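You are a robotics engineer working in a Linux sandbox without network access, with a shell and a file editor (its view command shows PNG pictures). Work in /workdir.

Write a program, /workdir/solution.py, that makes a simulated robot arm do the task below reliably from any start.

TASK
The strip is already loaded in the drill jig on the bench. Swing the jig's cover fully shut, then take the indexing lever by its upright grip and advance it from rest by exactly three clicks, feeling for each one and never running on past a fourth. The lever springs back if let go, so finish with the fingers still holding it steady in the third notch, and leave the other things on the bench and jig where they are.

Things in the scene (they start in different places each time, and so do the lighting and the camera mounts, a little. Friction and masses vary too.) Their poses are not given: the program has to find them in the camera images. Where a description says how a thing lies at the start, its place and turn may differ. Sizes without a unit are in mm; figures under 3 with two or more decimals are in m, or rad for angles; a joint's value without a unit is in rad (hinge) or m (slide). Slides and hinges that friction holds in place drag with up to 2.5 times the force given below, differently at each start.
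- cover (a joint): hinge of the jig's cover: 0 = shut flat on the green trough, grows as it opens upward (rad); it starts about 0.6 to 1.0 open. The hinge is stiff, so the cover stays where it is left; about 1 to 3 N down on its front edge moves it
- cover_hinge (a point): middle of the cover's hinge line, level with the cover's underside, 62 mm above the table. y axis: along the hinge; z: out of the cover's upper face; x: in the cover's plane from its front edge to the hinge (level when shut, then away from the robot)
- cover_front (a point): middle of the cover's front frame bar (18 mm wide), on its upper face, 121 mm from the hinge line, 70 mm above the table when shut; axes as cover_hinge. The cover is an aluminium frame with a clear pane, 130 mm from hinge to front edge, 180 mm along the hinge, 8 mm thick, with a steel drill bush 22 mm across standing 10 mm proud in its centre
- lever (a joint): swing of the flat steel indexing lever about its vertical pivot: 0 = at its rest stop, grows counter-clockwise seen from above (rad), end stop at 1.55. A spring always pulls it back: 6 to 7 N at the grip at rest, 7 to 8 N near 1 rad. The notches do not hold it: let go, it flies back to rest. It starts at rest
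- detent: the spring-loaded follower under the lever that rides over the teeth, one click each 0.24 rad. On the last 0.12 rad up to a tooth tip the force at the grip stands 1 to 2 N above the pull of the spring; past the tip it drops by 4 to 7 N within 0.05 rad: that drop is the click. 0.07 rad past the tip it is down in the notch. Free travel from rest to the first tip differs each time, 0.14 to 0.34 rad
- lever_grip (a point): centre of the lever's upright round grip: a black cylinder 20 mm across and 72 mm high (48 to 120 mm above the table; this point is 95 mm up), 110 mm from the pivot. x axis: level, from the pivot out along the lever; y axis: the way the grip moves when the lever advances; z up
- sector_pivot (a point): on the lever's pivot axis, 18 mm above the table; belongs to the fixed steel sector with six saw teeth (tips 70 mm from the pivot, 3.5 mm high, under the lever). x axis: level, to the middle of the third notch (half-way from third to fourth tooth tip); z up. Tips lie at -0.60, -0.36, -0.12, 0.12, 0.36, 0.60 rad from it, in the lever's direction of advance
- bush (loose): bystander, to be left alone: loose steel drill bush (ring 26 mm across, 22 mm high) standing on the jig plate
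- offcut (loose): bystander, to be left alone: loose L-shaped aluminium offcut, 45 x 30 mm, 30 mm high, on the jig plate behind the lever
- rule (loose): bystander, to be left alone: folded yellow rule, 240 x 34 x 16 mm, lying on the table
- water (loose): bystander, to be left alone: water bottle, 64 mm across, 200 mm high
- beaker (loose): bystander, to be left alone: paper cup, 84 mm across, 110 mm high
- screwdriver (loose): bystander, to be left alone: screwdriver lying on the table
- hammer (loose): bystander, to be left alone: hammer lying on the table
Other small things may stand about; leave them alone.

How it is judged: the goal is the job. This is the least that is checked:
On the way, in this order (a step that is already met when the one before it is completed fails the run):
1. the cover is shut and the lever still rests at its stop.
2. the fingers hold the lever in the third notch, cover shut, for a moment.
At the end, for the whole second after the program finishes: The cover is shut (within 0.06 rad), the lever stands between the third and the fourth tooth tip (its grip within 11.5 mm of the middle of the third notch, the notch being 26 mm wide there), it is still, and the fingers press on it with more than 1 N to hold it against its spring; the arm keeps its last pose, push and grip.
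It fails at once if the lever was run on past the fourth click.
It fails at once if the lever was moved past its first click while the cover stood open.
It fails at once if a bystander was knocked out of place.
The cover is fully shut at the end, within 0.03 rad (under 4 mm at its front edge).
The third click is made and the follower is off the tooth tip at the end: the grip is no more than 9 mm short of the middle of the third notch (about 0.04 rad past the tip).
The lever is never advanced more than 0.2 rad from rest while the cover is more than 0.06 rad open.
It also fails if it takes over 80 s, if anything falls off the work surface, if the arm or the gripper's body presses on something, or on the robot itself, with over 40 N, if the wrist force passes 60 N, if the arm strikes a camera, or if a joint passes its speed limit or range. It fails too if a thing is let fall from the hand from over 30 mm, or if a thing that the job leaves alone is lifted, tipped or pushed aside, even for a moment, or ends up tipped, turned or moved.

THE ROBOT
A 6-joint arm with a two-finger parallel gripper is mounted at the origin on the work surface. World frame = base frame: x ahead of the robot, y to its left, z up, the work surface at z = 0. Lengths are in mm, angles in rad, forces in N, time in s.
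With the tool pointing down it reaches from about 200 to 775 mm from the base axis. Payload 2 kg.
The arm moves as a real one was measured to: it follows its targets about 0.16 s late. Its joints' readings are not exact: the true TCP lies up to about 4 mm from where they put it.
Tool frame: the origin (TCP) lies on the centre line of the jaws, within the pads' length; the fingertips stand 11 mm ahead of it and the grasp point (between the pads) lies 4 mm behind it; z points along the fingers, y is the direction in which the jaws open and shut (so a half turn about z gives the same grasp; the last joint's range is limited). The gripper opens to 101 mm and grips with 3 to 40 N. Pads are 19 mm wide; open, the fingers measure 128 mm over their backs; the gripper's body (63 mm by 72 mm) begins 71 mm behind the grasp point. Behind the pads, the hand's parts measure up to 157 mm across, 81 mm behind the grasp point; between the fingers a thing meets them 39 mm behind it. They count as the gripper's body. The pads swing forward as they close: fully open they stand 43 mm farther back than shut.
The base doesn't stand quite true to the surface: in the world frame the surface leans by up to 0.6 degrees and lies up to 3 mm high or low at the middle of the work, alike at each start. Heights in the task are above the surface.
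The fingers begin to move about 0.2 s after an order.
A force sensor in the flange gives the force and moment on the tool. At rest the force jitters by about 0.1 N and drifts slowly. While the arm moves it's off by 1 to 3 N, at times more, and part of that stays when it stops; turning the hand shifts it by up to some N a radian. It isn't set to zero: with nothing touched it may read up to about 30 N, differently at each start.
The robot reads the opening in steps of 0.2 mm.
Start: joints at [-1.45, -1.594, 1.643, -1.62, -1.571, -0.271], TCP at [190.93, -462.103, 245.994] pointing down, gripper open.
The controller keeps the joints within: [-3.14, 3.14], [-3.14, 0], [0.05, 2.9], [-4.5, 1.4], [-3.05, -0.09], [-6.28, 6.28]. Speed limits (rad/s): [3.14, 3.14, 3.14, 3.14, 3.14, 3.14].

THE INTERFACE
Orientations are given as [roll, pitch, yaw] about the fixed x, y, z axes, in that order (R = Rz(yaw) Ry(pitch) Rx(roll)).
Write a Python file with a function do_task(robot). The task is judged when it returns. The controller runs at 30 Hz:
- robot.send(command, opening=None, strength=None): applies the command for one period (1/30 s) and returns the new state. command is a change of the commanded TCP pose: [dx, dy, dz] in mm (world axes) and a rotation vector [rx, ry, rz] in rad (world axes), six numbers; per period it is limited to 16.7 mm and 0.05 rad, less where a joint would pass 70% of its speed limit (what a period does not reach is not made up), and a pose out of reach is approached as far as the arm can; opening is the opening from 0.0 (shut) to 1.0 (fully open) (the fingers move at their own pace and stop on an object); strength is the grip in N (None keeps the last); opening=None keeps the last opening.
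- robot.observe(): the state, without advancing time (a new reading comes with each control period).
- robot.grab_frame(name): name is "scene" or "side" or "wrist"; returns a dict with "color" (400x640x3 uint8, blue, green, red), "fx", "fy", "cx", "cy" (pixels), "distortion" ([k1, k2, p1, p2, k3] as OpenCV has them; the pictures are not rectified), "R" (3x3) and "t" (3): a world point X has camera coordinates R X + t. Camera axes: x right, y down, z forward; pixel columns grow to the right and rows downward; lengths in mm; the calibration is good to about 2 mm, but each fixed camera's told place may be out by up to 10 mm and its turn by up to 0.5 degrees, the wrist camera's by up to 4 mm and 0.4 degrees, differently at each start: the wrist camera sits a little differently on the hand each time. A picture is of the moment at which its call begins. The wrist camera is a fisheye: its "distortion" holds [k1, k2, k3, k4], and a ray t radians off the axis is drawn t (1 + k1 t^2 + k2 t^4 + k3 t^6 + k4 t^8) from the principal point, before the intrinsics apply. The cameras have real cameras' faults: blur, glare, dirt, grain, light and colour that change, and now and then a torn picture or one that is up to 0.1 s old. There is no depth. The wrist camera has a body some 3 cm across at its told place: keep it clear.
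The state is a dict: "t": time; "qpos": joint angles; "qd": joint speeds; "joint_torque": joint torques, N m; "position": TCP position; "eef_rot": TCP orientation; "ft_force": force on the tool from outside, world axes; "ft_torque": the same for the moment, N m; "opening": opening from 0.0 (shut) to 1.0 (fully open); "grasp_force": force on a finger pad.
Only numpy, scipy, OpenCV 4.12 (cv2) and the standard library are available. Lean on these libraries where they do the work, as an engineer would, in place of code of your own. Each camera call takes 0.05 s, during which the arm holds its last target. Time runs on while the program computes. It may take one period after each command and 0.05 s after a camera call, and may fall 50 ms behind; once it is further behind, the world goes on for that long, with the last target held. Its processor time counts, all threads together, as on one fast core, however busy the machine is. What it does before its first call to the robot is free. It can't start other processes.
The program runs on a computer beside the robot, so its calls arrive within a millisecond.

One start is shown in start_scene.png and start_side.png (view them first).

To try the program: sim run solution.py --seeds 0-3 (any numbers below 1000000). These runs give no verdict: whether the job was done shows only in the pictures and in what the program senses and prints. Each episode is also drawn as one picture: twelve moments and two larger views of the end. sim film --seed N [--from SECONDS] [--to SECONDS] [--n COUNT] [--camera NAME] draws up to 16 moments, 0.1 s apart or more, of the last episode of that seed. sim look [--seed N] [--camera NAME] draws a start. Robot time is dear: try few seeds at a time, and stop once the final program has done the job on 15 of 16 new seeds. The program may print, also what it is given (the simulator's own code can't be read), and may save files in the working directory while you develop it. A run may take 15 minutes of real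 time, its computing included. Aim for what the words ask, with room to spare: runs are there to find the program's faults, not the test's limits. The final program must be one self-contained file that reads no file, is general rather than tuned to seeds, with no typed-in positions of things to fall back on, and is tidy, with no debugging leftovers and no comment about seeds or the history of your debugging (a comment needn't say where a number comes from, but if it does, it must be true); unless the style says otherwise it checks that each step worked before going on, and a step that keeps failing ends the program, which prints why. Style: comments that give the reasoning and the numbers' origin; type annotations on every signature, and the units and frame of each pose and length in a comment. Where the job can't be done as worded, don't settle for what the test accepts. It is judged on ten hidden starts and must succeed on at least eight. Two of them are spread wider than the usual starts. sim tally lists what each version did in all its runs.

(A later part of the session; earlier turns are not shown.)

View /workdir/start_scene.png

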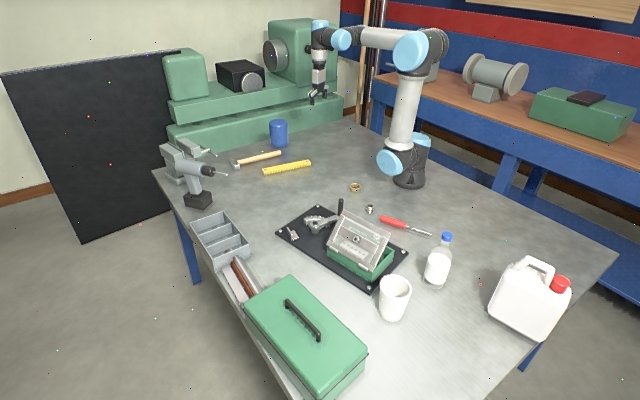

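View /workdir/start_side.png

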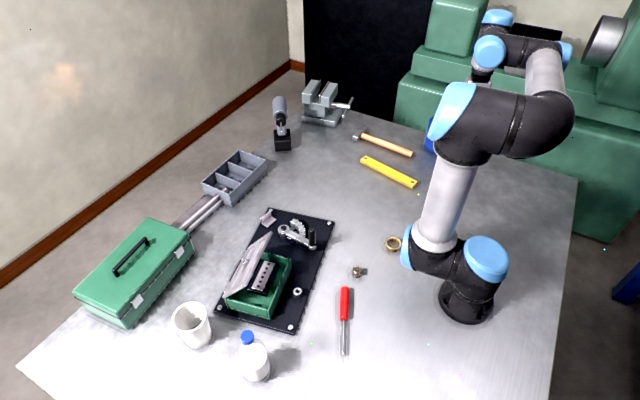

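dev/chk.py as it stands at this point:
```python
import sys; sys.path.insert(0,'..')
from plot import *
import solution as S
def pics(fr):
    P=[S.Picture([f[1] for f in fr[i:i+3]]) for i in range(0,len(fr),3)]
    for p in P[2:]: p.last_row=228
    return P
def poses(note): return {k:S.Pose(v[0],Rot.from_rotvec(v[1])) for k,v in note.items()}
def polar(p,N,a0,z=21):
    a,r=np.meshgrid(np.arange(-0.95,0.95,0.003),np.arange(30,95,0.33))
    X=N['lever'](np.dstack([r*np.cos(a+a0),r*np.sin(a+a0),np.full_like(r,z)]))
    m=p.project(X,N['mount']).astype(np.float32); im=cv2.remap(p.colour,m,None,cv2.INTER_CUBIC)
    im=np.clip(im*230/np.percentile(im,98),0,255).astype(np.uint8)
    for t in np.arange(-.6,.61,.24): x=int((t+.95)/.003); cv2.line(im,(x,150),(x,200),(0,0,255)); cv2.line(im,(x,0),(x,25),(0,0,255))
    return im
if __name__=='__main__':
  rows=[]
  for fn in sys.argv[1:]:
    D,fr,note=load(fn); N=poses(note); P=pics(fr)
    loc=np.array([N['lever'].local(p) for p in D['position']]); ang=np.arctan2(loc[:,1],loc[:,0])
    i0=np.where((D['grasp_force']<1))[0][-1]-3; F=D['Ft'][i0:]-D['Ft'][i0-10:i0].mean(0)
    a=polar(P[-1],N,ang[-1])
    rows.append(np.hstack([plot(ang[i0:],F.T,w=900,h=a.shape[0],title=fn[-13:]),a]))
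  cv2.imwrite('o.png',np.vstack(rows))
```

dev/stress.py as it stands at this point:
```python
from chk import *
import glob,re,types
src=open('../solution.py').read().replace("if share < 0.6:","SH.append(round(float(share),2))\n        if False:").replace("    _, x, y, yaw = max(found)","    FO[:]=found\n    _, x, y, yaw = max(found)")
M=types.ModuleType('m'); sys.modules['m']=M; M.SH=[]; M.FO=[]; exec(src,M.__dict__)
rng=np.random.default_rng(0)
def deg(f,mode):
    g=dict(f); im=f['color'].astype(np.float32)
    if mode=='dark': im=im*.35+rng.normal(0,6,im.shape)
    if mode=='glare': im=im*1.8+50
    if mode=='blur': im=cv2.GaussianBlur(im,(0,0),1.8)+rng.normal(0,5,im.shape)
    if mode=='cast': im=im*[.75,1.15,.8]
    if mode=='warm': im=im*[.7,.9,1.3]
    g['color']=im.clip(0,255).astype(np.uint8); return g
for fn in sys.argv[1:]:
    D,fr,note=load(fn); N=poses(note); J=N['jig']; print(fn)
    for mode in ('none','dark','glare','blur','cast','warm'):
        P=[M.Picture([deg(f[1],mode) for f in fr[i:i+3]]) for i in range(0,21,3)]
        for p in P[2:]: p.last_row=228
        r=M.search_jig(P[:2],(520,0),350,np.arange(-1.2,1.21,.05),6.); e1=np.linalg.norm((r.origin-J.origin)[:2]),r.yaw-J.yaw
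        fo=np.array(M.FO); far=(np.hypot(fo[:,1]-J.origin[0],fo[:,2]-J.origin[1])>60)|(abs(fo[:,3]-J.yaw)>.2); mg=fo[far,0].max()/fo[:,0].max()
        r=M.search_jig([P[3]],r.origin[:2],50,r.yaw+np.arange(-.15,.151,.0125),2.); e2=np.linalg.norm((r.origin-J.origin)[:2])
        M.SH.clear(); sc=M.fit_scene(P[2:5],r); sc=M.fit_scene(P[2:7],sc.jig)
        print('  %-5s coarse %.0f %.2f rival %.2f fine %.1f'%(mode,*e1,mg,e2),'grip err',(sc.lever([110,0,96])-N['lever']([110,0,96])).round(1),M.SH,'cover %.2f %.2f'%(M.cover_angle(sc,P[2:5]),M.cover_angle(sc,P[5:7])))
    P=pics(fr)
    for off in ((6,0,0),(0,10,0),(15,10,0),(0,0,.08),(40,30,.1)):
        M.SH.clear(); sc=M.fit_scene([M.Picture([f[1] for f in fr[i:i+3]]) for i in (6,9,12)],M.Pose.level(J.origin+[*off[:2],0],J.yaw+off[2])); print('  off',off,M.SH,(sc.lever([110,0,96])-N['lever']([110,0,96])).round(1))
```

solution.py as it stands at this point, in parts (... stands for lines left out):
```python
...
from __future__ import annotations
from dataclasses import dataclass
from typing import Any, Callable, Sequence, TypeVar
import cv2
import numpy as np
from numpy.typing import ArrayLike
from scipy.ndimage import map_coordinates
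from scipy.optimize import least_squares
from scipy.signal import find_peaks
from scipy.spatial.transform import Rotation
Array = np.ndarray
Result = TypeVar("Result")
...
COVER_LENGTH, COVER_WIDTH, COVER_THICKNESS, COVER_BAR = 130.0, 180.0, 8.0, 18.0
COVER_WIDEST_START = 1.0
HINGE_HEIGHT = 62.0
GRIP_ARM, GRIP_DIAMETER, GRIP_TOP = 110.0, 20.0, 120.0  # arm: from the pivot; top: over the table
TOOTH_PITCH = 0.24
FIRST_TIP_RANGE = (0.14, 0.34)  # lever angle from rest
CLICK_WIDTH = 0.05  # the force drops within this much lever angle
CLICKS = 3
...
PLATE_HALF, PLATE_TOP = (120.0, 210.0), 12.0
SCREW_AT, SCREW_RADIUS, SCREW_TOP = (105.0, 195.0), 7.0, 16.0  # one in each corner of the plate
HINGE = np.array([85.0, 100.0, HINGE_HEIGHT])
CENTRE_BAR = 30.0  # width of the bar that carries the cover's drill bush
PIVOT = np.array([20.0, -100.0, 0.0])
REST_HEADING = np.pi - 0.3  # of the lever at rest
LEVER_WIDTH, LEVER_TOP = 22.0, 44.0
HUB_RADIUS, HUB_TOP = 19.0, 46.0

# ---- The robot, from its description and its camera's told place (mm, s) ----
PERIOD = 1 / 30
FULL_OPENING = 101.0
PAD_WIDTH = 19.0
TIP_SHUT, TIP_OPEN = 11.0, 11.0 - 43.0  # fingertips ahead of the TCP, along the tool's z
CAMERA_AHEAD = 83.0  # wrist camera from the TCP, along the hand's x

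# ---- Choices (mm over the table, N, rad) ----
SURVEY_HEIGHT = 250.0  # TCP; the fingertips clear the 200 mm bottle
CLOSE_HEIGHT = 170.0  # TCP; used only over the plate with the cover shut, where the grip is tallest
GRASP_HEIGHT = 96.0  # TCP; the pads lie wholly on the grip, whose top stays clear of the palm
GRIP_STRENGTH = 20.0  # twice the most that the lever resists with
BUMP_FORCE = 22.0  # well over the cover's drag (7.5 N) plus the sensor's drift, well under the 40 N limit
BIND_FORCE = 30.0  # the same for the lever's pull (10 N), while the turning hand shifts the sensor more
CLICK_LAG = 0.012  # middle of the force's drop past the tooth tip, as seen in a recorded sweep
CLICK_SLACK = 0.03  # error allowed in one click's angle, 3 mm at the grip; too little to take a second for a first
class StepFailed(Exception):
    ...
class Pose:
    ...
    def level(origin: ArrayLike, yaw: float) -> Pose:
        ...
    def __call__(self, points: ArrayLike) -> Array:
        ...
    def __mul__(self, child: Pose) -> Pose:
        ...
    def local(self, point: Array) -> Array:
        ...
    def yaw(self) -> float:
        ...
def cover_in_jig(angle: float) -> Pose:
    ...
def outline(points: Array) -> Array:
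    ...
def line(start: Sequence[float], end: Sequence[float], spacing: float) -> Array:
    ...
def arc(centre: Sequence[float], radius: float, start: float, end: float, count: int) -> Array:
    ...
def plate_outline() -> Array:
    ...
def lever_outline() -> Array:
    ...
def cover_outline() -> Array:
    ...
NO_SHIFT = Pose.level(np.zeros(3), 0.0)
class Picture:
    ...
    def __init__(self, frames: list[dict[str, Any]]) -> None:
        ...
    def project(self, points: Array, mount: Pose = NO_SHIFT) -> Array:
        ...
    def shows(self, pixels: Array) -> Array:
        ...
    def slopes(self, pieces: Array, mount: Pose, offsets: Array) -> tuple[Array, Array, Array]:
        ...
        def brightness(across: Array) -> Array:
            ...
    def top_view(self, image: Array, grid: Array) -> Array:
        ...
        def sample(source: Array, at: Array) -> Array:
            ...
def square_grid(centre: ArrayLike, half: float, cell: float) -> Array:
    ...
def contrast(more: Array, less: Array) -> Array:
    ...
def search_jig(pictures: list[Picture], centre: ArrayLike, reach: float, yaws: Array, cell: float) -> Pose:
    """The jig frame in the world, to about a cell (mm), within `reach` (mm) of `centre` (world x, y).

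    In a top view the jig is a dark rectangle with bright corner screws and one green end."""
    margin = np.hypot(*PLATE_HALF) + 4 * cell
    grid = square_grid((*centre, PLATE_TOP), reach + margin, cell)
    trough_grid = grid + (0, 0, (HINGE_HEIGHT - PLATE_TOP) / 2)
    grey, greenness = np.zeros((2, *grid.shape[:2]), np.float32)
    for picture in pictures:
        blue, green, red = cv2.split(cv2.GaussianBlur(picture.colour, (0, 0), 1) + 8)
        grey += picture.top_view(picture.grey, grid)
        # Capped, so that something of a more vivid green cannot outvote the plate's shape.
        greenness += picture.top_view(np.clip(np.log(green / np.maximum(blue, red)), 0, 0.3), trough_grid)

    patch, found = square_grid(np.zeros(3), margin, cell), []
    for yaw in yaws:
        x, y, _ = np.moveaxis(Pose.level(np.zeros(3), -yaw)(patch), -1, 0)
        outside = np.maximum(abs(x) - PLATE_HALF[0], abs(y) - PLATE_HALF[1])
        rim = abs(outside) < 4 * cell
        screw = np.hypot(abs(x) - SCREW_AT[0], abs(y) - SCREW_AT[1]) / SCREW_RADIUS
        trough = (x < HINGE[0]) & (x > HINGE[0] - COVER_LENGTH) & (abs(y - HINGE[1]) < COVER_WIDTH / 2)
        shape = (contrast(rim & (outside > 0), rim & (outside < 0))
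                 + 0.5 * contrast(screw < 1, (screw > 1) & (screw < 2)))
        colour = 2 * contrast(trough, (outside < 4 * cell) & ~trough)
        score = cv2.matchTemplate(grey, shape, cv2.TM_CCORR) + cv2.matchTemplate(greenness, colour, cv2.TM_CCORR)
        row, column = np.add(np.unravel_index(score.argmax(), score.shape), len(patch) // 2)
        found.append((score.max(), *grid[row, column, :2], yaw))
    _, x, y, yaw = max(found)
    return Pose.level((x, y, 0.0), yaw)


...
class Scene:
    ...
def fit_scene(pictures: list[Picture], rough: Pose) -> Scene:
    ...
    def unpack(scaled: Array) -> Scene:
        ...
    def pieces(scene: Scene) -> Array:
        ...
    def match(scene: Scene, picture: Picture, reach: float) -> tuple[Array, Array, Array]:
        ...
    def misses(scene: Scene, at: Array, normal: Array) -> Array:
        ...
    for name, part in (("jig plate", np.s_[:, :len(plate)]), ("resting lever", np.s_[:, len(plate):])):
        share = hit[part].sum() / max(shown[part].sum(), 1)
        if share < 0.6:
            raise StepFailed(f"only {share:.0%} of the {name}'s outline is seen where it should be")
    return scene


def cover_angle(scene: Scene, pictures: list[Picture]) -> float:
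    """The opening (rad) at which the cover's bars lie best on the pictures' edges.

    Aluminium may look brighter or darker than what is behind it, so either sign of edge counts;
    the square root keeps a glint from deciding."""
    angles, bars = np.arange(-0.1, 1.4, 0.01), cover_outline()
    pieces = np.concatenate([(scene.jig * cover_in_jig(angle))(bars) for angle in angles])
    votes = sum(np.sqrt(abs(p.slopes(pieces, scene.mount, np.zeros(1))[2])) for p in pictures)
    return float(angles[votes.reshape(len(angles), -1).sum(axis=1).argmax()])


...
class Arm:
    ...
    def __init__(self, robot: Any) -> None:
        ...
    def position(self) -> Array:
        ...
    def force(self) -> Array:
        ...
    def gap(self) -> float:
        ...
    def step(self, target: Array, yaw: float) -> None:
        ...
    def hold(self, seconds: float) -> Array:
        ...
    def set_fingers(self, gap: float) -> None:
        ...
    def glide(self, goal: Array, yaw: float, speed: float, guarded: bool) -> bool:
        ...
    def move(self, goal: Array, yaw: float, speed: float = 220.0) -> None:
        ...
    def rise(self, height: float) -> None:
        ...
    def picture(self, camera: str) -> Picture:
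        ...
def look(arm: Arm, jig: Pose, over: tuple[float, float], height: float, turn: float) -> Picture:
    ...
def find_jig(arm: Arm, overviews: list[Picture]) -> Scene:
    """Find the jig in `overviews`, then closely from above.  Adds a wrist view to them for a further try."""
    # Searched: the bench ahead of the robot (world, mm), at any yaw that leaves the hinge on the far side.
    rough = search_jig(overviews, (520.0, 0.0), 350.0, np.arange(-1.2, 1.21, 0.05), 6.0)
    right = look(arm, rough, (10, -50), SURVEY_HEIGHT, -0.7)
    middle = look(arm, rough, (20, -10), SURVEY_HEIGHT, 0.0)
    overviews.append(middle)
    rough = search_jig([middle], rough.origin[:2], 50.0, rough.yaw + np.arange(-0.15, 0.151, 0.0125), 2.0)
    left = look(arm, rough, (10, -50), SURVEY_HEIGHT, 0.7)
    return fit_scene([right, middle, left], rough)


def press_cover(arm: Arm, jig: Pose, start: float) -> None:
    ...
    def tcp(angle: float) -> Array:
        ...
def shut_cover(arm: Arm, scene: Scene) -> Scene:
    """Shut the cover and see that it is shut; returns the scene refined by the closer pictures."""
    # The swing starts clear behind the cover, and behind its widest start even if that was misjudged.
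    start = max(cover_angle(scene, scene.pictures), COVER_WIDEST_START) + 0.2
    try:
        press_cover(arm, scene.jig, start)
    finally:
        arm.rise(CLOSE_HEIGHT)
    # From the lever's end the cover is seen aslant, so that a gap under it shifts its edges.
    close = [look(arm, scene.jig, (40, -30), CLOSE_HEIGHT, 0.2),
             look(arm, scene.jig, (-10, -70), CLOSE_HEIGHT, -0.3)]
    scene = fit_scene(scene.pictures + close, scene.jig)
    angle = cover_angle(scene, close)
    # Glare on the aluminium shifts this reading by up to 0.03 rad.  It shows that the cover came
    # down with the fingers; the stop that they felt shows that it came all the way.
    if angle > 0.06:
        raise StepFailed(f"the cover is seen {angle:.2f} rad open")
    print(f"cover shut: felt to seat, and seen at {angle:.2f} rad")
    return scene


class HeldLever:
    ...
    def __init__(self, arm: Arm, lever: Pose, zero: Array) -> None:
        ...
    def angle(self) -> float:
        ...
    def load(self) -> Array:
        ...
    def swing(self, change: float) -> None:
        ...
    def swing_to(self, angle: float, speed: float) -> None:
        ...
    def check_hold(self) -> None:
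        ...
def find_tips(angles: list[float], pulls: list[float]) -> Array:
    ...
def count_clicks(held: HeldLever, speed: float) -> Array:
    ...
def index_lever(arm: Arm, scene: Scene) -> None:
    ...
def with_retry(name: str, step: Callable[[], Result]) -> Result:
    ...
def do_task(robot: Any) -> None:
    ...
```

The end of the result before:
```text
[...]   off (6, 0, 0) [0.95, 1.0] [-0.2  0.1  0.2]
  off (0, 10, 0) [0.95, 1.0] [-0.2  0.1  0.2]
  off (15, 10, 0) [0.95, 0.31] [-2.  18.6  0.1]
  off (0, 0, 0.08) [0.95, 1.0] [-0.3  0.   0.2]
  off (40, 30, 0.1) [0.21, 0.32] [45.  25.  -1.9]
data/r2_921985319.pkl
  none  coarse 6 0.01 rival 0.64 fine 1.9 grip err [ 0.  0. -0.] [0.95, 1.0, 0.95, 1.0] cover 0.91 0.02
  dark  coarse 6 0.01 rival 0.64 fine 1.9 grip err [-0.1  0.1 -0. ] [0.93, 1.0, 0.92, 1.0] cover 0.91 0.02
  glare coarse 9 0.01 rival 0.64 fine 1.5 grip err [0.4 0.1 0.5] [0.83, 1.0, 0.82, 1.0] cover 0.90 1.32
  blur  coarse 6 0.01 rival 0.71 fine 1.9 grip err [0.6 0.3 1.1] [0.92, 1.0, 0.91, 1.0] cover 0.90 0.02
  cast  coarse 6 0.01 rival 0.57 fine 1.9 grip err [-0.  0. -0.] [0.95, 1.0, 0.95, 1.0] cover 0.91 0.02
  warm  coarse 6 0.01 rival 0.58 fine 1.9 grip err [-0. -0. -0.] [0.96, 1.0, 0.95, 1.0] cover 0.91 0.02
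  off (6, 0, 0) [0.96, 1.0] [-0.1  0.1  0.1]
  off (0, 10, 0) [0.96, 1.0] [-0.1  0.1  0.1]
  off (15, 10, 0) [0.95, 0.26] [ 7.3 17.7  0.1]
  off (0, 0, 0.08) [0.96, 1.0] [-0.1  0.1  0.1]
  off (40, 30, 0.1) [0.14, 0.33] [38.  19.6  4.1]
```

```bash
cd /workdir/dev; cat > t10.py <<'E'
import sys; a=sys.argv[1:]; sys.argv=sys.argv[:1]
from stress import *
for fn in a:
    D,fr,note=load(fn); N=poses(note); J=N['jig']; print(fn)
    angles=np.arange(-.1,1.4,.01); bars=M.cover_outline(); pc=np.concatenate([(J*S.cover_in_jig(a))(bars) for a in angles])
    for mode in ('none','dark','glare','blur'):
        P=[M.Picture([deg(f[1],mode) for f in fr[i:i+3]]) for i in range(0,21,3)]
        for p in P[2:]: p.last_row=228
        o=[]
        for Q in (P[2:5],P[5:7]):
            v=sum(np.sqrt(abs(p.slopes(pc,N['mount'],np.zeros(1))[2])) for p in Q).reshape(len(angles),-1).mean(1)/len(Q)
            o.append('at %.2f best %.3f /median %.2f /shut %.2f'%(angles[v.argmax()],v.max(),v.max()/np.median(v),v.max()/v[6:16].max()))
        M.search_jig(P[:2],(520,0),350,np.arange(-1.2,1.21,.05),6.); fo=np.array(M.FO); far=(np.hypot(fo[:,1]-J.origin[0],fo[:,2]-J.origin[1])>90)
        print('  ',mode,o, fo[far][fo[far,0].argmax()]/[fo[:,0].max(),1,1,1] if far.any() else None)
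E
python3 t10.py data/r2_*
```

```text
data/r2_921985058.pkl
   none ['at 0.87 best 0.263 /median 1.73 /shut 1.37', 'at 0.01 best 0.364 /median 2.91 /shut 1.00'] [  0.512 412.    -24.     -0.55 ]
   dark ['at 0.87 best 0.231 /median 1.61 /shut 1.30', 'at 0.01 best 0.326 /median 2.58 /shut 1.00'] [  0.829 874.    228.      0.15 ]
   glare ['at 0.87 best 0.184 /median 1.61 /shut 1.28', 'at 0.02 best 0.177 /median 3.04 /shut 1.00'] [  0.528 412.    -24.     -0.55 ]
   blur ['at 0.88 best 0.179 /median 1.31 /shut 1.11', 'at -0.00 best 0.249 /median 2.25 /shut 1.00'] [  0.638 568.    -30.      0.8  ]
data/r2_921985129.pkl
   none ['at 0.64 best 0.333 /median 2.14 /shut 1.87', 'at 0.03 best 0.404 /median 3.14 /shut 1.00'] [  0.454 796.    354.     -0.55 ]
   dark ['at 0.64 best 0.297 /median 2.03 /shut 1.75', 'at 0.03 best 0.372 /median 2.83 /shut 1.00'] [  0.511 874.    336.      0.55 ]
   glare ['at 0.64 best 0.222 /median 2.03 /shut 1.90', 'at 0.03 best 0.099 /median 3.53 /shut 1.00'] [  0.345 658.    120.     -1.15 ]
   blur ['at 0.64 best 0.228 /median 1.62 /shut 1.43', 'at 0.02 best 0.291 /median 2.21 /shut 1.00'] [  0.523 796.    354.     -0.55 ]
data/r2_921985203.pkl
   none ['at 0.60 best 0.239 /median 1.89 /shut 1.36', 'at -0.00 best 0.364 /median 3.68 /shut 1.00'] [  0.573 820.    330.     -0.2  ]
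   dark ['at 0.60 best 0.215 /median 1.73 /shut 1.31', 'at -0.00 best 0.331 /median 3.02 /shut 1.00'] [  0.62 814.   264.    -0.15]
   glare ['at -0.06 best 0.105 /median 1.48 /shut 1.01', 'at 0.01 best 0.101 /median 8.94 /shut 1.00'] [  0.359 724.     66.      1.15 ]
   blur ['at 0.60 best 0.166 /median 1.54 /shut 1.14', 'at -0.00 best 0.239 /median 2.51 /shut 1.00'] [  0.67 874.   264.     0.4 ]
data/r2_921985319.pkl
   none ['at 0.91 best 0.303 /median 1.63 /shut 1.59', 'at 0.02 best 0.386 /median 3.07 /shut 1.00'] [  0.335 652.    138.      0.8  ]
   dark ['at 0.91 best 0.268 /median 1.59 /shut 1.53', 'at 0.02 best 0.351 /median 2.80 /shut 1.00'] [  0.344 652.    138.      0.85 ]
   glare ['at 0.91 best 0.217 /median 1.62 /shut 1.51', 'at 1.34 best 0.128 /median 4.02 /shut 1.28'] [  0.37 664.   126.     0.7 ]
   blur ['at 0.92 best 0.201 /median 1.25 /shut 1.14', 'at 0.01 best 0.274 /median 2.28 /shut 1.00'] [  0.36 652.   144.     0.8 ]
```

```bash
cd /workdir; python3 - <<'E'
s=open('solution.py').read()
def rep(a,b):
    global s
    assert s.count(a)==1,a
    s=s.replace(a,b)
rep('''pictures: list[Picture]) -> float:
    """The opening (rad) at which the cover's bars lie best on the pictures' edges.
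''','''pictures: list[Picture]) -> float | None:
    """The opening (rad) at which the cover's bars lie best on the pictures' edges; None if glare hides them.
''')
rep("np.arange(-0.1, 1.4, 0.01), cover_outline()","np.arange(-0.1, 1.25, 0.01), cover_outline()")
rep('''    votes = sum(np.sqrt(abs(p.slopes(pieces, scene.mount, np.zeros(1))[2])) for p in pictures)
    return float(angles[votes.reshape(len(angles), -1).sum(axis=1).argmax()])
''','''    slopes = np.array([picture.slopes(pieces, scene.mount, np.zeros(1))[2] for picture in pictures])
    scores = np.sqrt(abs(slopes)).reshape(len(pictures), len(angles), -1).mean(axis=(0, 2))
    # A plainly seen cover scores 0.24 to 0.4; stray edges round a washed-out one score about 0.12.
    return float(angles[scores.argmax()]) if scores.max() > 0.17 else None
''')
rep("max(cover_angle(scene, scene.pictures), COVER_WIDEST_START)","max(cover_angle(scene, scene.pictures) or 0.0, COVER_WIDEST_START)")
rep('''    if angle > 0.06:
''','''    if angle is not None and angle > 0.06:
''')
rep('''    print(f"cover shut: felt to seat, and seen at {angle:.2f} rad")
''','''    print("cover shut: felt to seat,", "not clearly seen" if angle is None else f"seen at {angle:.2f} rad")
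''')
rep('''    patch, found = square_grid(np.zeros(3), margin, cell), []
''','''    patch, found = square_grid(np.zeros(3), margin, cell), []
    border = len(patch) // 2
    places = grid[border:-border, border:-border, :2]  # where the patch's middle can lie
    out_of_reach = np.linalg.norm(places, axis=-1) > REACH
''')
rep('''        row, column = np.add(np.unravel_index(score.argmax(), score.shape), len(patch) // 2)
        found.append((score.max(), *grid[row, column, :2], yaw))
''','''        score[out_of_reach] = -np.inf
        found.append((score.max(), *places.reshape(-1, 2)[score.argmax()], yaw))
''')
rep("FULL_OPENING = 101.0\n","REACH = 775.0  # from the base axis, tool down\nFULL_OPENING = 101.0\n")
rep("rough.origin[:2], 50.0, rough.yaw + np.arange(-0.15, 0.151, 0.0125), 2.0)","rough.origin[:2], 60.0, rough.yaw + np.arange(-0.24, 0.241, 0.015), 2.0)")
open('solution.py','w').write(s)
E
cd dev; sed -i "s/'cover %.2f %.2f'%/'cover %s %s'%/" stress.py; python3 stress.py data/r2_921985058.pkl data/r2_921985319.pkl | grep -v off; mkdir -p old; mv data/r2_* old/; cd ..; sim run dev/logged.py --seeds 100-105
```

```text
data/r2_921985058.pkl
  none  coarse 6 0.02 rival 0.70 fine 4.1 grip err [-0.   0.  -0.1] [0.96, 1.0, 0.94, 0.99] cover 0.8699999999999996 0.00999999999999994
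  dark  coarse 6 0.02 rival 0.73 fine 4.1 grip err [-0.1 -0.1  0. ] [0.95, 1.0, 0.93, 0.98] cover 0.8799999999999996 0.00999999999999994
  glare coarse 6 0.02 rival 0.71 fine 4.1 grip err [0.5 0.1 0.4] [0.88, 1.0, 0.84, 1.0] cover 0.8599999999999995 None
  blur  coarse 24 -0.13 rival 0.88 fine 1.3 grip err [0.3 0.2 0.8] [0.96, 1.0, 0.94, 1.0] cover 0.8799999999999996 -0.01000000000000005
  cast  coarse 6 0.02 rival 0.69 fine 4.1 grip err [-0.1  0.  -0.1] [0.96, 1.0, 0.95, 0.99] cover 0.8699999999999996 0.00999999999999994
  warm  coarse 6 0.02 rival 0.68 fine 4.1 grip err [-0.   0.  -0.1] [0.96, 1.0, 0.94, 0.99] cover 0.8699999999999996 0.00999999999999994
data/r2_921985319.pkl
  none  coarse 6 0.01 rival 0.64 fine 1.9 grip err [ 0.  0. -0.] [0.95, 1.0, 0.95, 1.0] cover 0.9099999999999996 0.019999999999999934
  dark  coarse 6 0.01 rival 0.64 fine 1.9 grip err [-0.2  0.2 -0.1] [0.94, 1.0, 0.93, 1.0] cover 0.9099999999999996 0.019999999999999934
  glare coarse 9 0.01 rival 0.64 fine 1.5 grip err [0.4 0.1 0.5] [0.83, 1.0, 0.82, 1.0] cover 0.8999999999999996 None
  blur  coarse 6 0.01 rival 0.71 fine 1.9 grip err [1.  0.6 1.6] [0.93, 1.0, 0.91, 0.99] cover 0.8999999999999996 0.019999999999999934
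  cast  coarse 6 0.01 rival 0.57 fine 1.9 grip err [-0.  0. -0.] [0.95, 1.0, 0.95, 1.0] cover 0.9099999999999996 0.019999999999999934
  warm  coarse 6 0.01 rival 0.58 fine 1.9 grip err [-0. -0. -0.] [0.96, 1.0, 0.95, 1.0] cover 0.9099999999999996 0.019999999999999934
seed 100: ran (40.74 s, 0.81 s of it while the program computed)
  peaks (forces smoothed over 0.04 s; joint_speed as a share of its limit): {'wrist_N': 12.31, 'joint_speed': 0.46}
  printed:
    jig [580.289 -71.857   1.554] -0.256 mount [ 0.303  2.417 -0.138]
    start 1.2 seat z err 1.0
    jig [580.254 -71.963   1.672] -0.256 mount [0.137 2.692 0.456]
    cover shut: felt to seat, seen at 0.01 rad
    clicks felt at [0.322 0.564 0.798] rad; holding at 0.911 rad against 0.4 N
    /workdir/dev/data/r2_922007918.pkl
seed 101: ran (39.47 s, 0.8 s of it while the program computed)
  peaks (forces smoothed over 0.04 s; joint_speed as a share of its limit): {'wrist_N': 13.33, 'joint_speed': 0.46}
  printed:
    jig [614.614 -96.831   1.373] 0.052 mount [ 0.297  1.941 -0.098]
    start 1.2 seat z err 0.8
    jig [614.88  -96.962   1.83 ] 0.05 mount [0.653 1.63  0.241]
    cover shut: felt to seat, seen at 0.02 rad
    clicks felt at [0.206 0.448 0.69 ] rad; holding at 0.803 rad against 0.7 N
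    /workdir/dev/data/r2_922007940.pkl
seed 102: ran (39.26 s, 0.79 s of it while the program computed)
  peaks (forces smoothed over 0.04 s; joint_speed as a share of its limit): {'wrist_N': 14.05, 'joint_speed': 0.48}
  printed:
    jig [520.093  37.351  -1.741] -0.115 mount [ 0.109 -1.496  0.249]
    start 1.2 seat z err 3.8
    jig [520.08   37.261  -2.298] -0.113 mount [-0.64  -1.144 -0.115]
    cover shut: felt to seat, seen at 0.01 rad
    clicks felt at [0.242 0.488 0.736] rad; holding at 0.849 rad against 0.3 N
    /workdir/dev/data/r2_922007840.pkl
seed 103: ran (39.28 s, 0.78 s of it while the program computed)
  peaks (forces smoothed over 0.04 s; joint_speed as a share of its limit): {'wrist_N': 14.14, 'joint_speed': 0.49}
  printed:
    jig [ 476.406 -146.603    0.97 ] 0.202 mount [1.837 1.875 0.04 ]
    start 1.2 seat z err 1.7
    jig [ 476.453 -146.68     1.306] 0.202 mount [1.594 1.335 0.252]
    cover shut: felt to seat, seen at 0.02 rad
    clicks felt at [0.27 0.51 0.75] rad; holding at 0.864 rad against 7.1 N
    /workdir/dev/data/r2_922007960.pkl
seed 104: ran (40.49 s, 0.76 s of it while the program computed)
  peaks (forces smoothed over 0.04 s; joint_speed as a share of its limit): {'wrist_N': 13.31, 'joint_speed': 0.44}
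  printed:
    jig [558.456 142.482   1.285] -0.21 mount [-0.299  1.649 -0.092]
    start 1.2 seat z err 0.4
    jig [558.551 142.487   1.566] -0.211 mount [-1.374  1.933  0.361]
    cover shut: felt to seat, seen at 0.01 rad
    clicks felt at [0.222 0.46  0.702] rad; holding at 0.816 rad against 5.2 N
    /workdir/dev/data/r2_922011961.pkl
seed 105: ran (40.39 s, 0.96 s of it while the program computed)
  peaks (forces smoothed over 0.04 s; joint_speed as a share of its limit): {'wrist_N': 12.67, 'joint_speed': 0.48}
  printed:
    jig [548.238  36.959   1.348] 0.004 mount [ 3.822  0.095 -0.556]
    start 1.2 seat z err 0.5
    jig [548.541  37.022   1.708] 0.001 mount [ 3.976 -0.28  -0.282]
    cover shut: felt to seat, seen at 0.02 rad
    clicks felt at [0.248 0.492 0.722] rad; holding at 0.836 rad against 4.7 N
    /workdir/dev/data/r2_922012163.pkl
seed 100 drawn, picture: /workdir/pics/film_16_100.png
seed 101 drawn, picture: /workdir/pics/film_16_101.png
seed 102 drawn, picture: /workdir/pics/film_16_102.png
seed 103 drawn, picture: /workdir/pics/film_16_103.png
seed 104 drawn, picture: /workdir/pics/film_16_104.png
seed 105 drawn, picture: /workdir/pics/film_16_105.png
6 run
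```

```bash
cd /workdir/dev; F="data/r2_922007918.pkl data/r2_922007940.pkl data/r2_922007840.pkl data/r2_922007960.pkl data/r2_922011961.pkl data/r2_922012163.pkl"; python3 chk.py $F; cat > t11.py <<'E'
from chk import *
for fn in sys.argv[1:]:
    D,fr,note=load(fn); t=D['t']; yaw=D['eef_rot'][:,2]
    i=[np.searchsorted(t,f[2]['t'])-1 for f in fr[6:15:3]]
    print(fn,'free-air hand force at 3 survey yaws',yaw[i],'\n',np.array([D['Ft'][k-5:k].mean(0) for k in i]).T[:2],'slope y',np.polyfit(yaw[i],[D['Ft'][k-5:k,1].mean() for k in i],1)[0].round(1))
    print('  end: grasp',D['grasp_force'][-25:].min().round(1),'gap',(D['opening'][-1]*101).round(1),'tcp motion in last 0.8 s',np.ptp(D['position'][-25:],axis=0))
E
python3 t11.py $F
```

View /workdir/dev/o.png

View /workdir/pics/film_16_102.png

```text
data/r2_922007918.pkl free-air hand force at 3 survey yaws [-0.95 -0.25  0.45] 
 [[12.459 11.7    8.224]
 [ 1.443 -4.437 -9.38 ]] slope y -7.7
  end: grasp 18.3 gap 19.3 tcp motion in last 0.8 s [0.005 0.003 0.001]
data/r2_922007940.pkl free-air hand force at 3 survey yaws [-0.65   0.05   0.765] 
 [[ 11.967   3.287  -9.859]
 [ -8.113 -16.462 -17.821]] slope y -6.8
  end: grasp 19.3 gap 19.3 tcp motion in last 0.8 s [0.007 0.007 0.013]
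data/r2_922007840.pkl free-air hand force at 3 survey yaws [-0.8   -0.1    0.585] 
 [[ 8.955  7.803  3.544]
 [ 1.319 -4.657 -8.821]] slope y -7.3
  end: grasp 18.5 gap 19.3 tcp motion in last 0.8 s [0.006 0.008 0.005]
data/r2_922007960.pkl free-air hand force at 3 survey yaws [-0.5  0.2  0.9] 
 [[0.335 0.525 1.388]
 [1.703 3.819 3.846]] slope y 1.5
  end: grasp 20.2 gap 19.3 tcp motion in last 0.8 s [0.004 0.005 0.006]
data/r2_922011961.pkl free-air hand force at 3 survey yaws [-0.9 -0.2  0.5] 
 [[ 4.062  1.607 -1.718]
 [-1.984 -2.902 -2.24 ]] slope y -0.2
  end: grasp 18.3 gap 19.3 tcp motion in last 0.8 s [0.001 0.009 0.   ]
data/r2_922012163.pkl free-air hand force at 3 survey yaws [-0.7   -0.     0.715] 
 [[-1.171 -2.082 -5.294]
 [ 1.391 -0.405 -0.511]] slope y -1.3
  end: grasp 18.8 gap 19.3 tcp motion in last 0.8 s [0.003 0.006 0.006]
```

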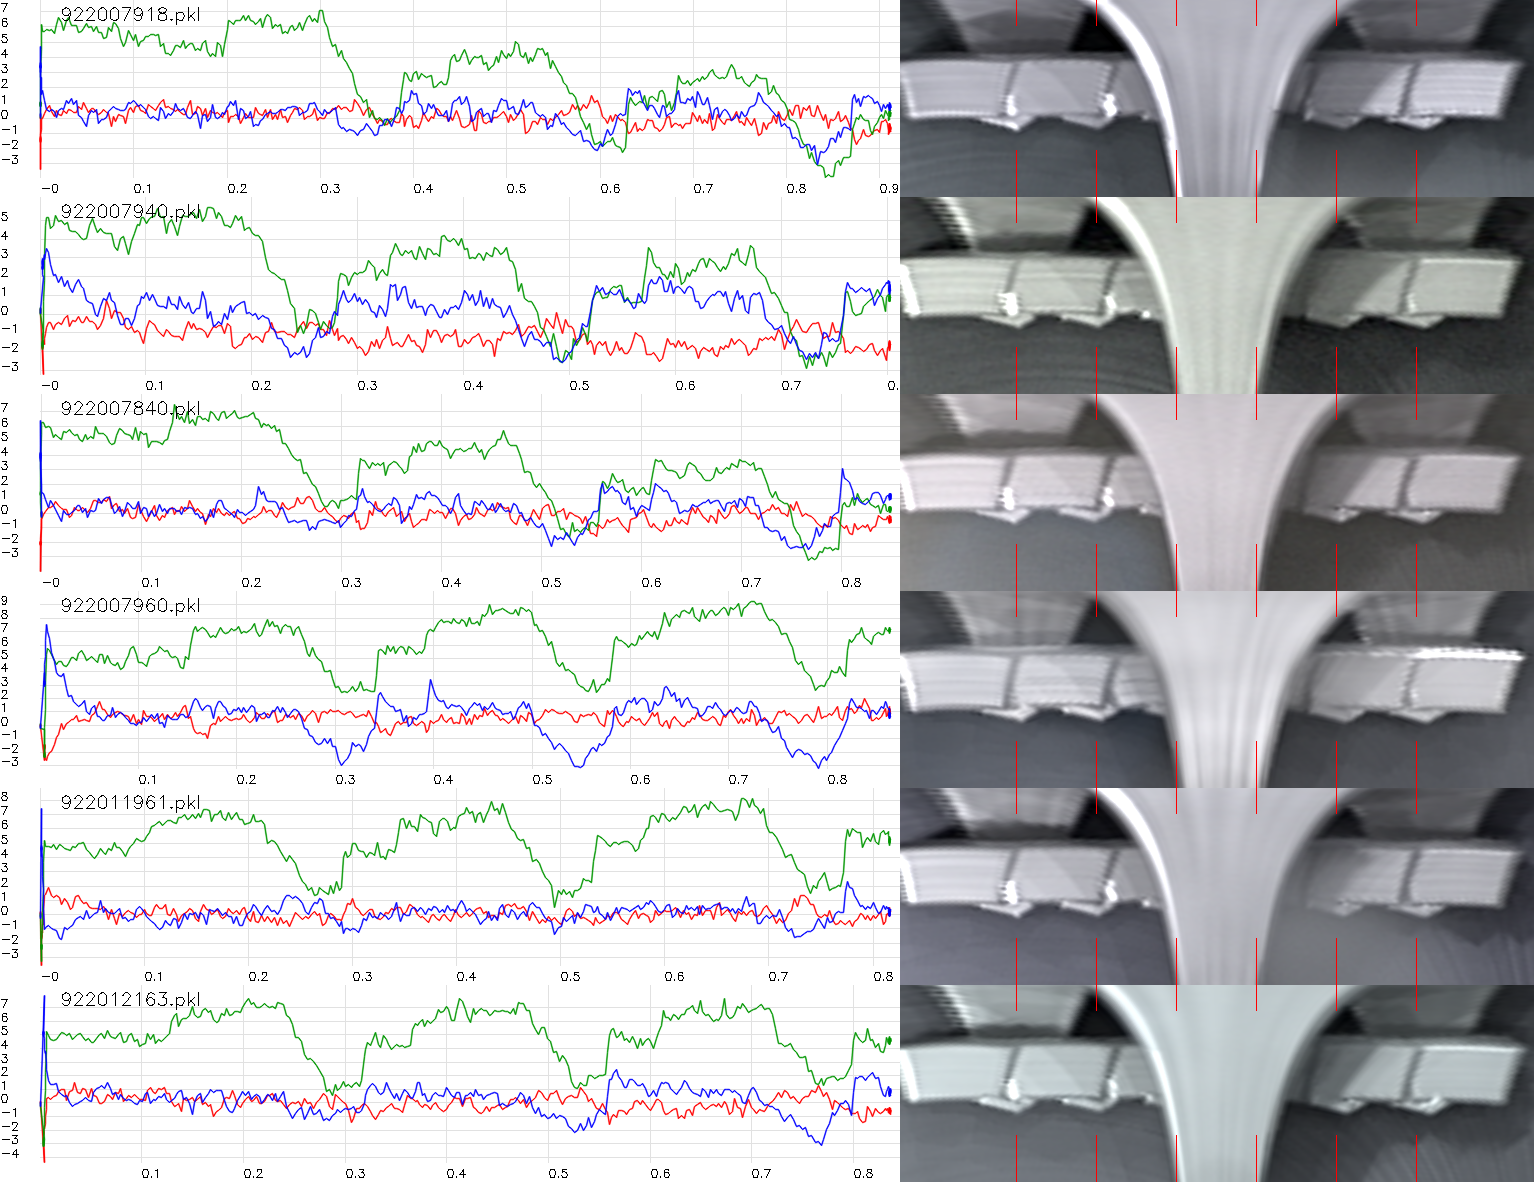

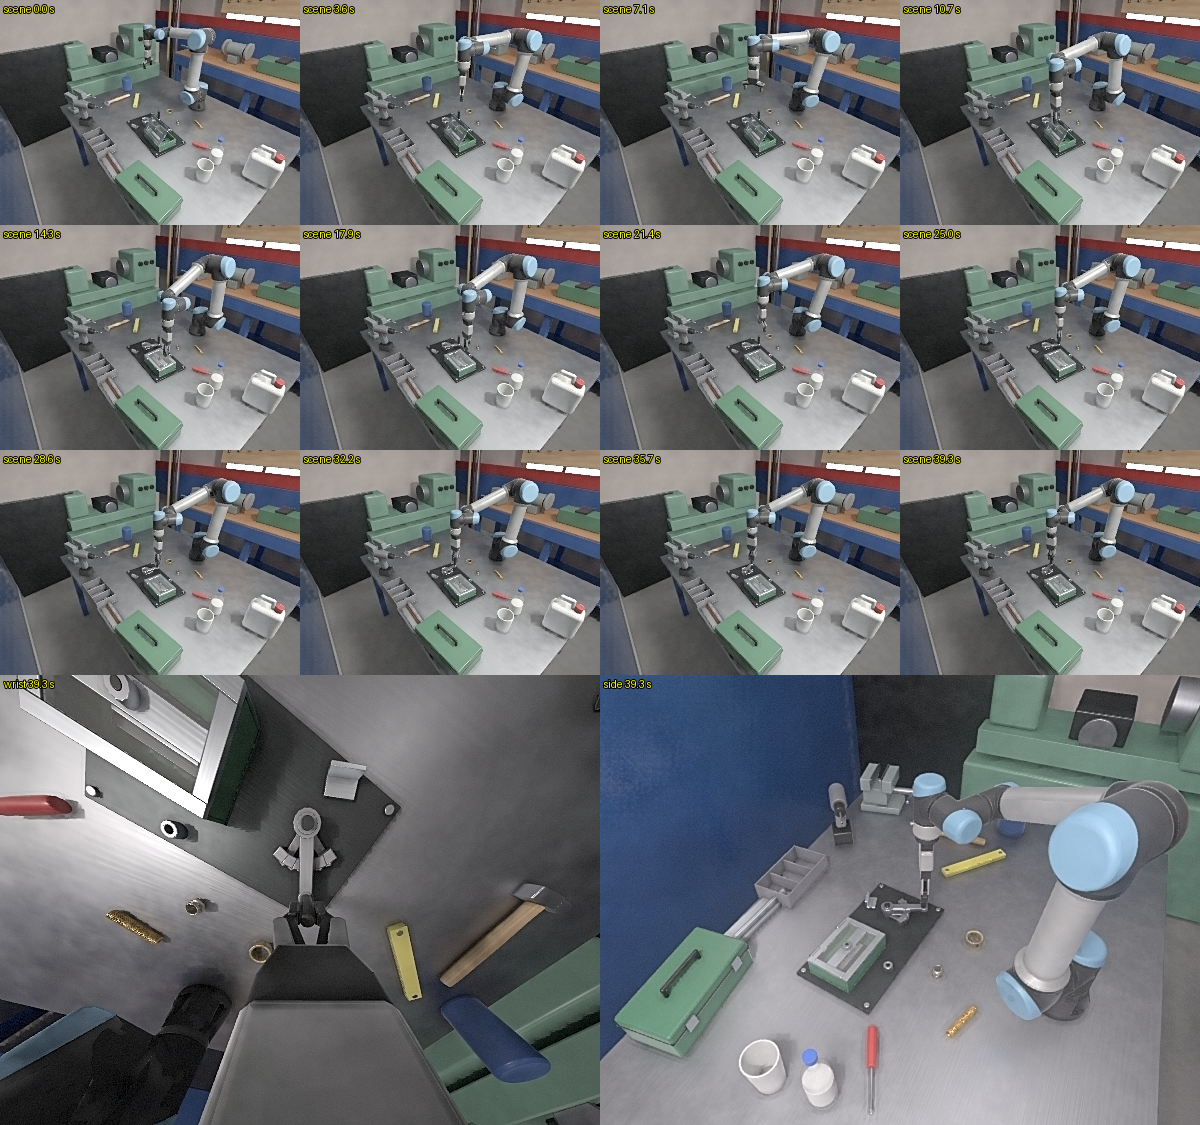

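```bash
cd /workdir/dev; cat > t12.py <<'E'
from chk import *
for fn in sys.argv[1:]:
    D,fr,note=load(fn); t=D['t']; yaw=D['eef_rot'][:,2]
    i=[np.searchsorted(t,f[2]['t'])-1 for f in fr[6:15:3]]
    print([np.linalg.norm(np.polyfit(yaw[i],[D[key][k-5:k].mean(0) for k in i],1)[0]).round(1) for key in ('Ft','ft_force')],'offset',D['ft_force'][0], 'max free-air excursion world',np.linalg.norm(D['ft_force'][:i[-1]]-D['ft_force'][0],axis=1).max().round(1))
E
python3 t12.py data/r2_* old/r2_*; grep -n "force\|zero\|load" ../solution.py
```

```text
[np.float64(8.3), np.float64(0.7)] offset [ 6.796 -5.268 -1.049] max free-air excursion world 2.0
[np.float64(8.3), np.float64(3.8)] offset [ 8.027 -9.731 -4.745] max free-air excursion world 6.3
[np.float64(16.9), np.float64(4.3)] offset [  7.048 -12.005  -2.995] max free-air excursion world 8.6
[np.float64(1.8), np.float64(2.8)] offset [1.621 0.18  8.651] max free-air excursion world 5.9
[np.float64(4.1), np.float64(1.5)] offset [ 1.495 -5.216  5.599] max free-air excursion world 3.8
[np.float64(3.2), np.float64(4.8)] offset [2.742 1.597 4.397] max free-air excursion world 8.6
[np.float64(6.3), np.float64(5.4)] offset [-3.065  8.892  0.7  ] max free-air excursion world 10.0
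[np.float64(6.8), np.float64(6.8)] offset [-0.154  0.194  5.608] max free-air excursion world 12.7
[np.float64(6.9), np.float64(3.6)] offset [-3.307 -2.313 -4.616] max free-air excursion world 7.4
[np.float64(6.9), np.float64(2.9)] offset [ 1.882 -6.219  0.518] max free-air excursion world 5.9
5:then take the lever's grip and carry it round its pivot, counting the clicks in the wrist force.
40:CLICK_WIDTH = 0.05  # the force drops within this much lever angle
68:CLICK_LAG = 0.012  # middle of the force's drop past the tooth tip, as seen in a recorded sweep
122:    return outline(centre + radius * np.column_stack([np.cos(angles), np.sin(angles), np.zeros(count + 1)]))
154:NO_SHIFT = Pose.level(np.zeros(3), 0.0)
176:        pixels, _ = lens.projectPoints(local, np.zeros(3), np.zeros(3), self.matrix, self.distortion)
211:    return np.dstack([x, y, np.zeros_like(x)]) + centre
226:    grey, greenness = np.zeros((2, *grid.shape[:2]), np.float32)
233:    patch, found = square_grid(np.zeros(3), margin, cell), []
238:        x, y, _ = np.moveaxis(Pose.level(np.zeros(3), -yaw)(patch), -1, 0)
268:    # Expected size of each unknown (mm, rad); it scales them and weakly holds them near zero.
294:    scaled = np.zeros(len(spread))
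318:    slopes = np.array([picture.slopes(pieces, scene.mount, np.zeros(1))[2] for picture in pictures])
340:    def force(self) -> Array:
341:        """Wrist force (N), not zeroed, in the hand frame: most of the sensor's offset turns with it."""
342:        return Rotation.from_euler("z", -self.state["eef_rot"][2]).apply(self.state["ft_force"])
355:        """Keep still; returns the mean force (N, hand frame) over the second half of the wait."""
356:        forces = []
359:            forces.append(self.force)
360:        return np.mean(forces[len(forces) // 2:], axis=0)
364:        self.state = self.robot.send(np.zeros(6), opening=gap / FULL_OPENING, strength=GRIP_STRENGTH)
368:        start, start_yaw, zero = self.target, self.yaw, self.force
374:            if guarded and np.linalg.norm(self.force - zero) > BUMP_FORCE:
393:        """Lift straight up to at least `height` (mm, world).  Unguarded: leaving a contact changes the force."""
443:    zero = arm.hold(0.2)
446:        if np.linalg.norm(arm.force - zero) > BUMP_FORCE:
454:        if arm.force[2] - dragging > 9.0:
483:    def __init__(self, arm: Arm, lever: Pose, zero: Array) -> None:
485:        self.zero = zero  # force reading (N, hand frame) just before the fingers closed
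497:    def load(self) -> Array:
499:        return self.arm.force - self.zero
505:        inward, _, upward = np.clip(0.15 * self.load, -2.0, 2.0) * PERIOD
508:        tcp = self.lever * Pose.level(np.zeros(3), self.commanded)
519:        if abs(self.arm.gap - GRIP_DIAMETER) > 3.0 or self.arm.state["grasp_force"] < GRIP_STRENGTH / 4:
521:        if np.linalg.norm(self.load) > BIND_FORCE:
553:        pulls.append(held.load[1])
567:    yaw = (scene.lever * Pose.level(np.zeros(3), np.pi)).yaw
569:    speed = 0.08  # rad/s: a click spans about 20 force readings, and the arm lags by only 0.013 rad
592:    print(f"clicks felt at {tips.round(3)} rad; holding at {held.angle:.3f} rad against {held.load[1]:.1f} N")
```

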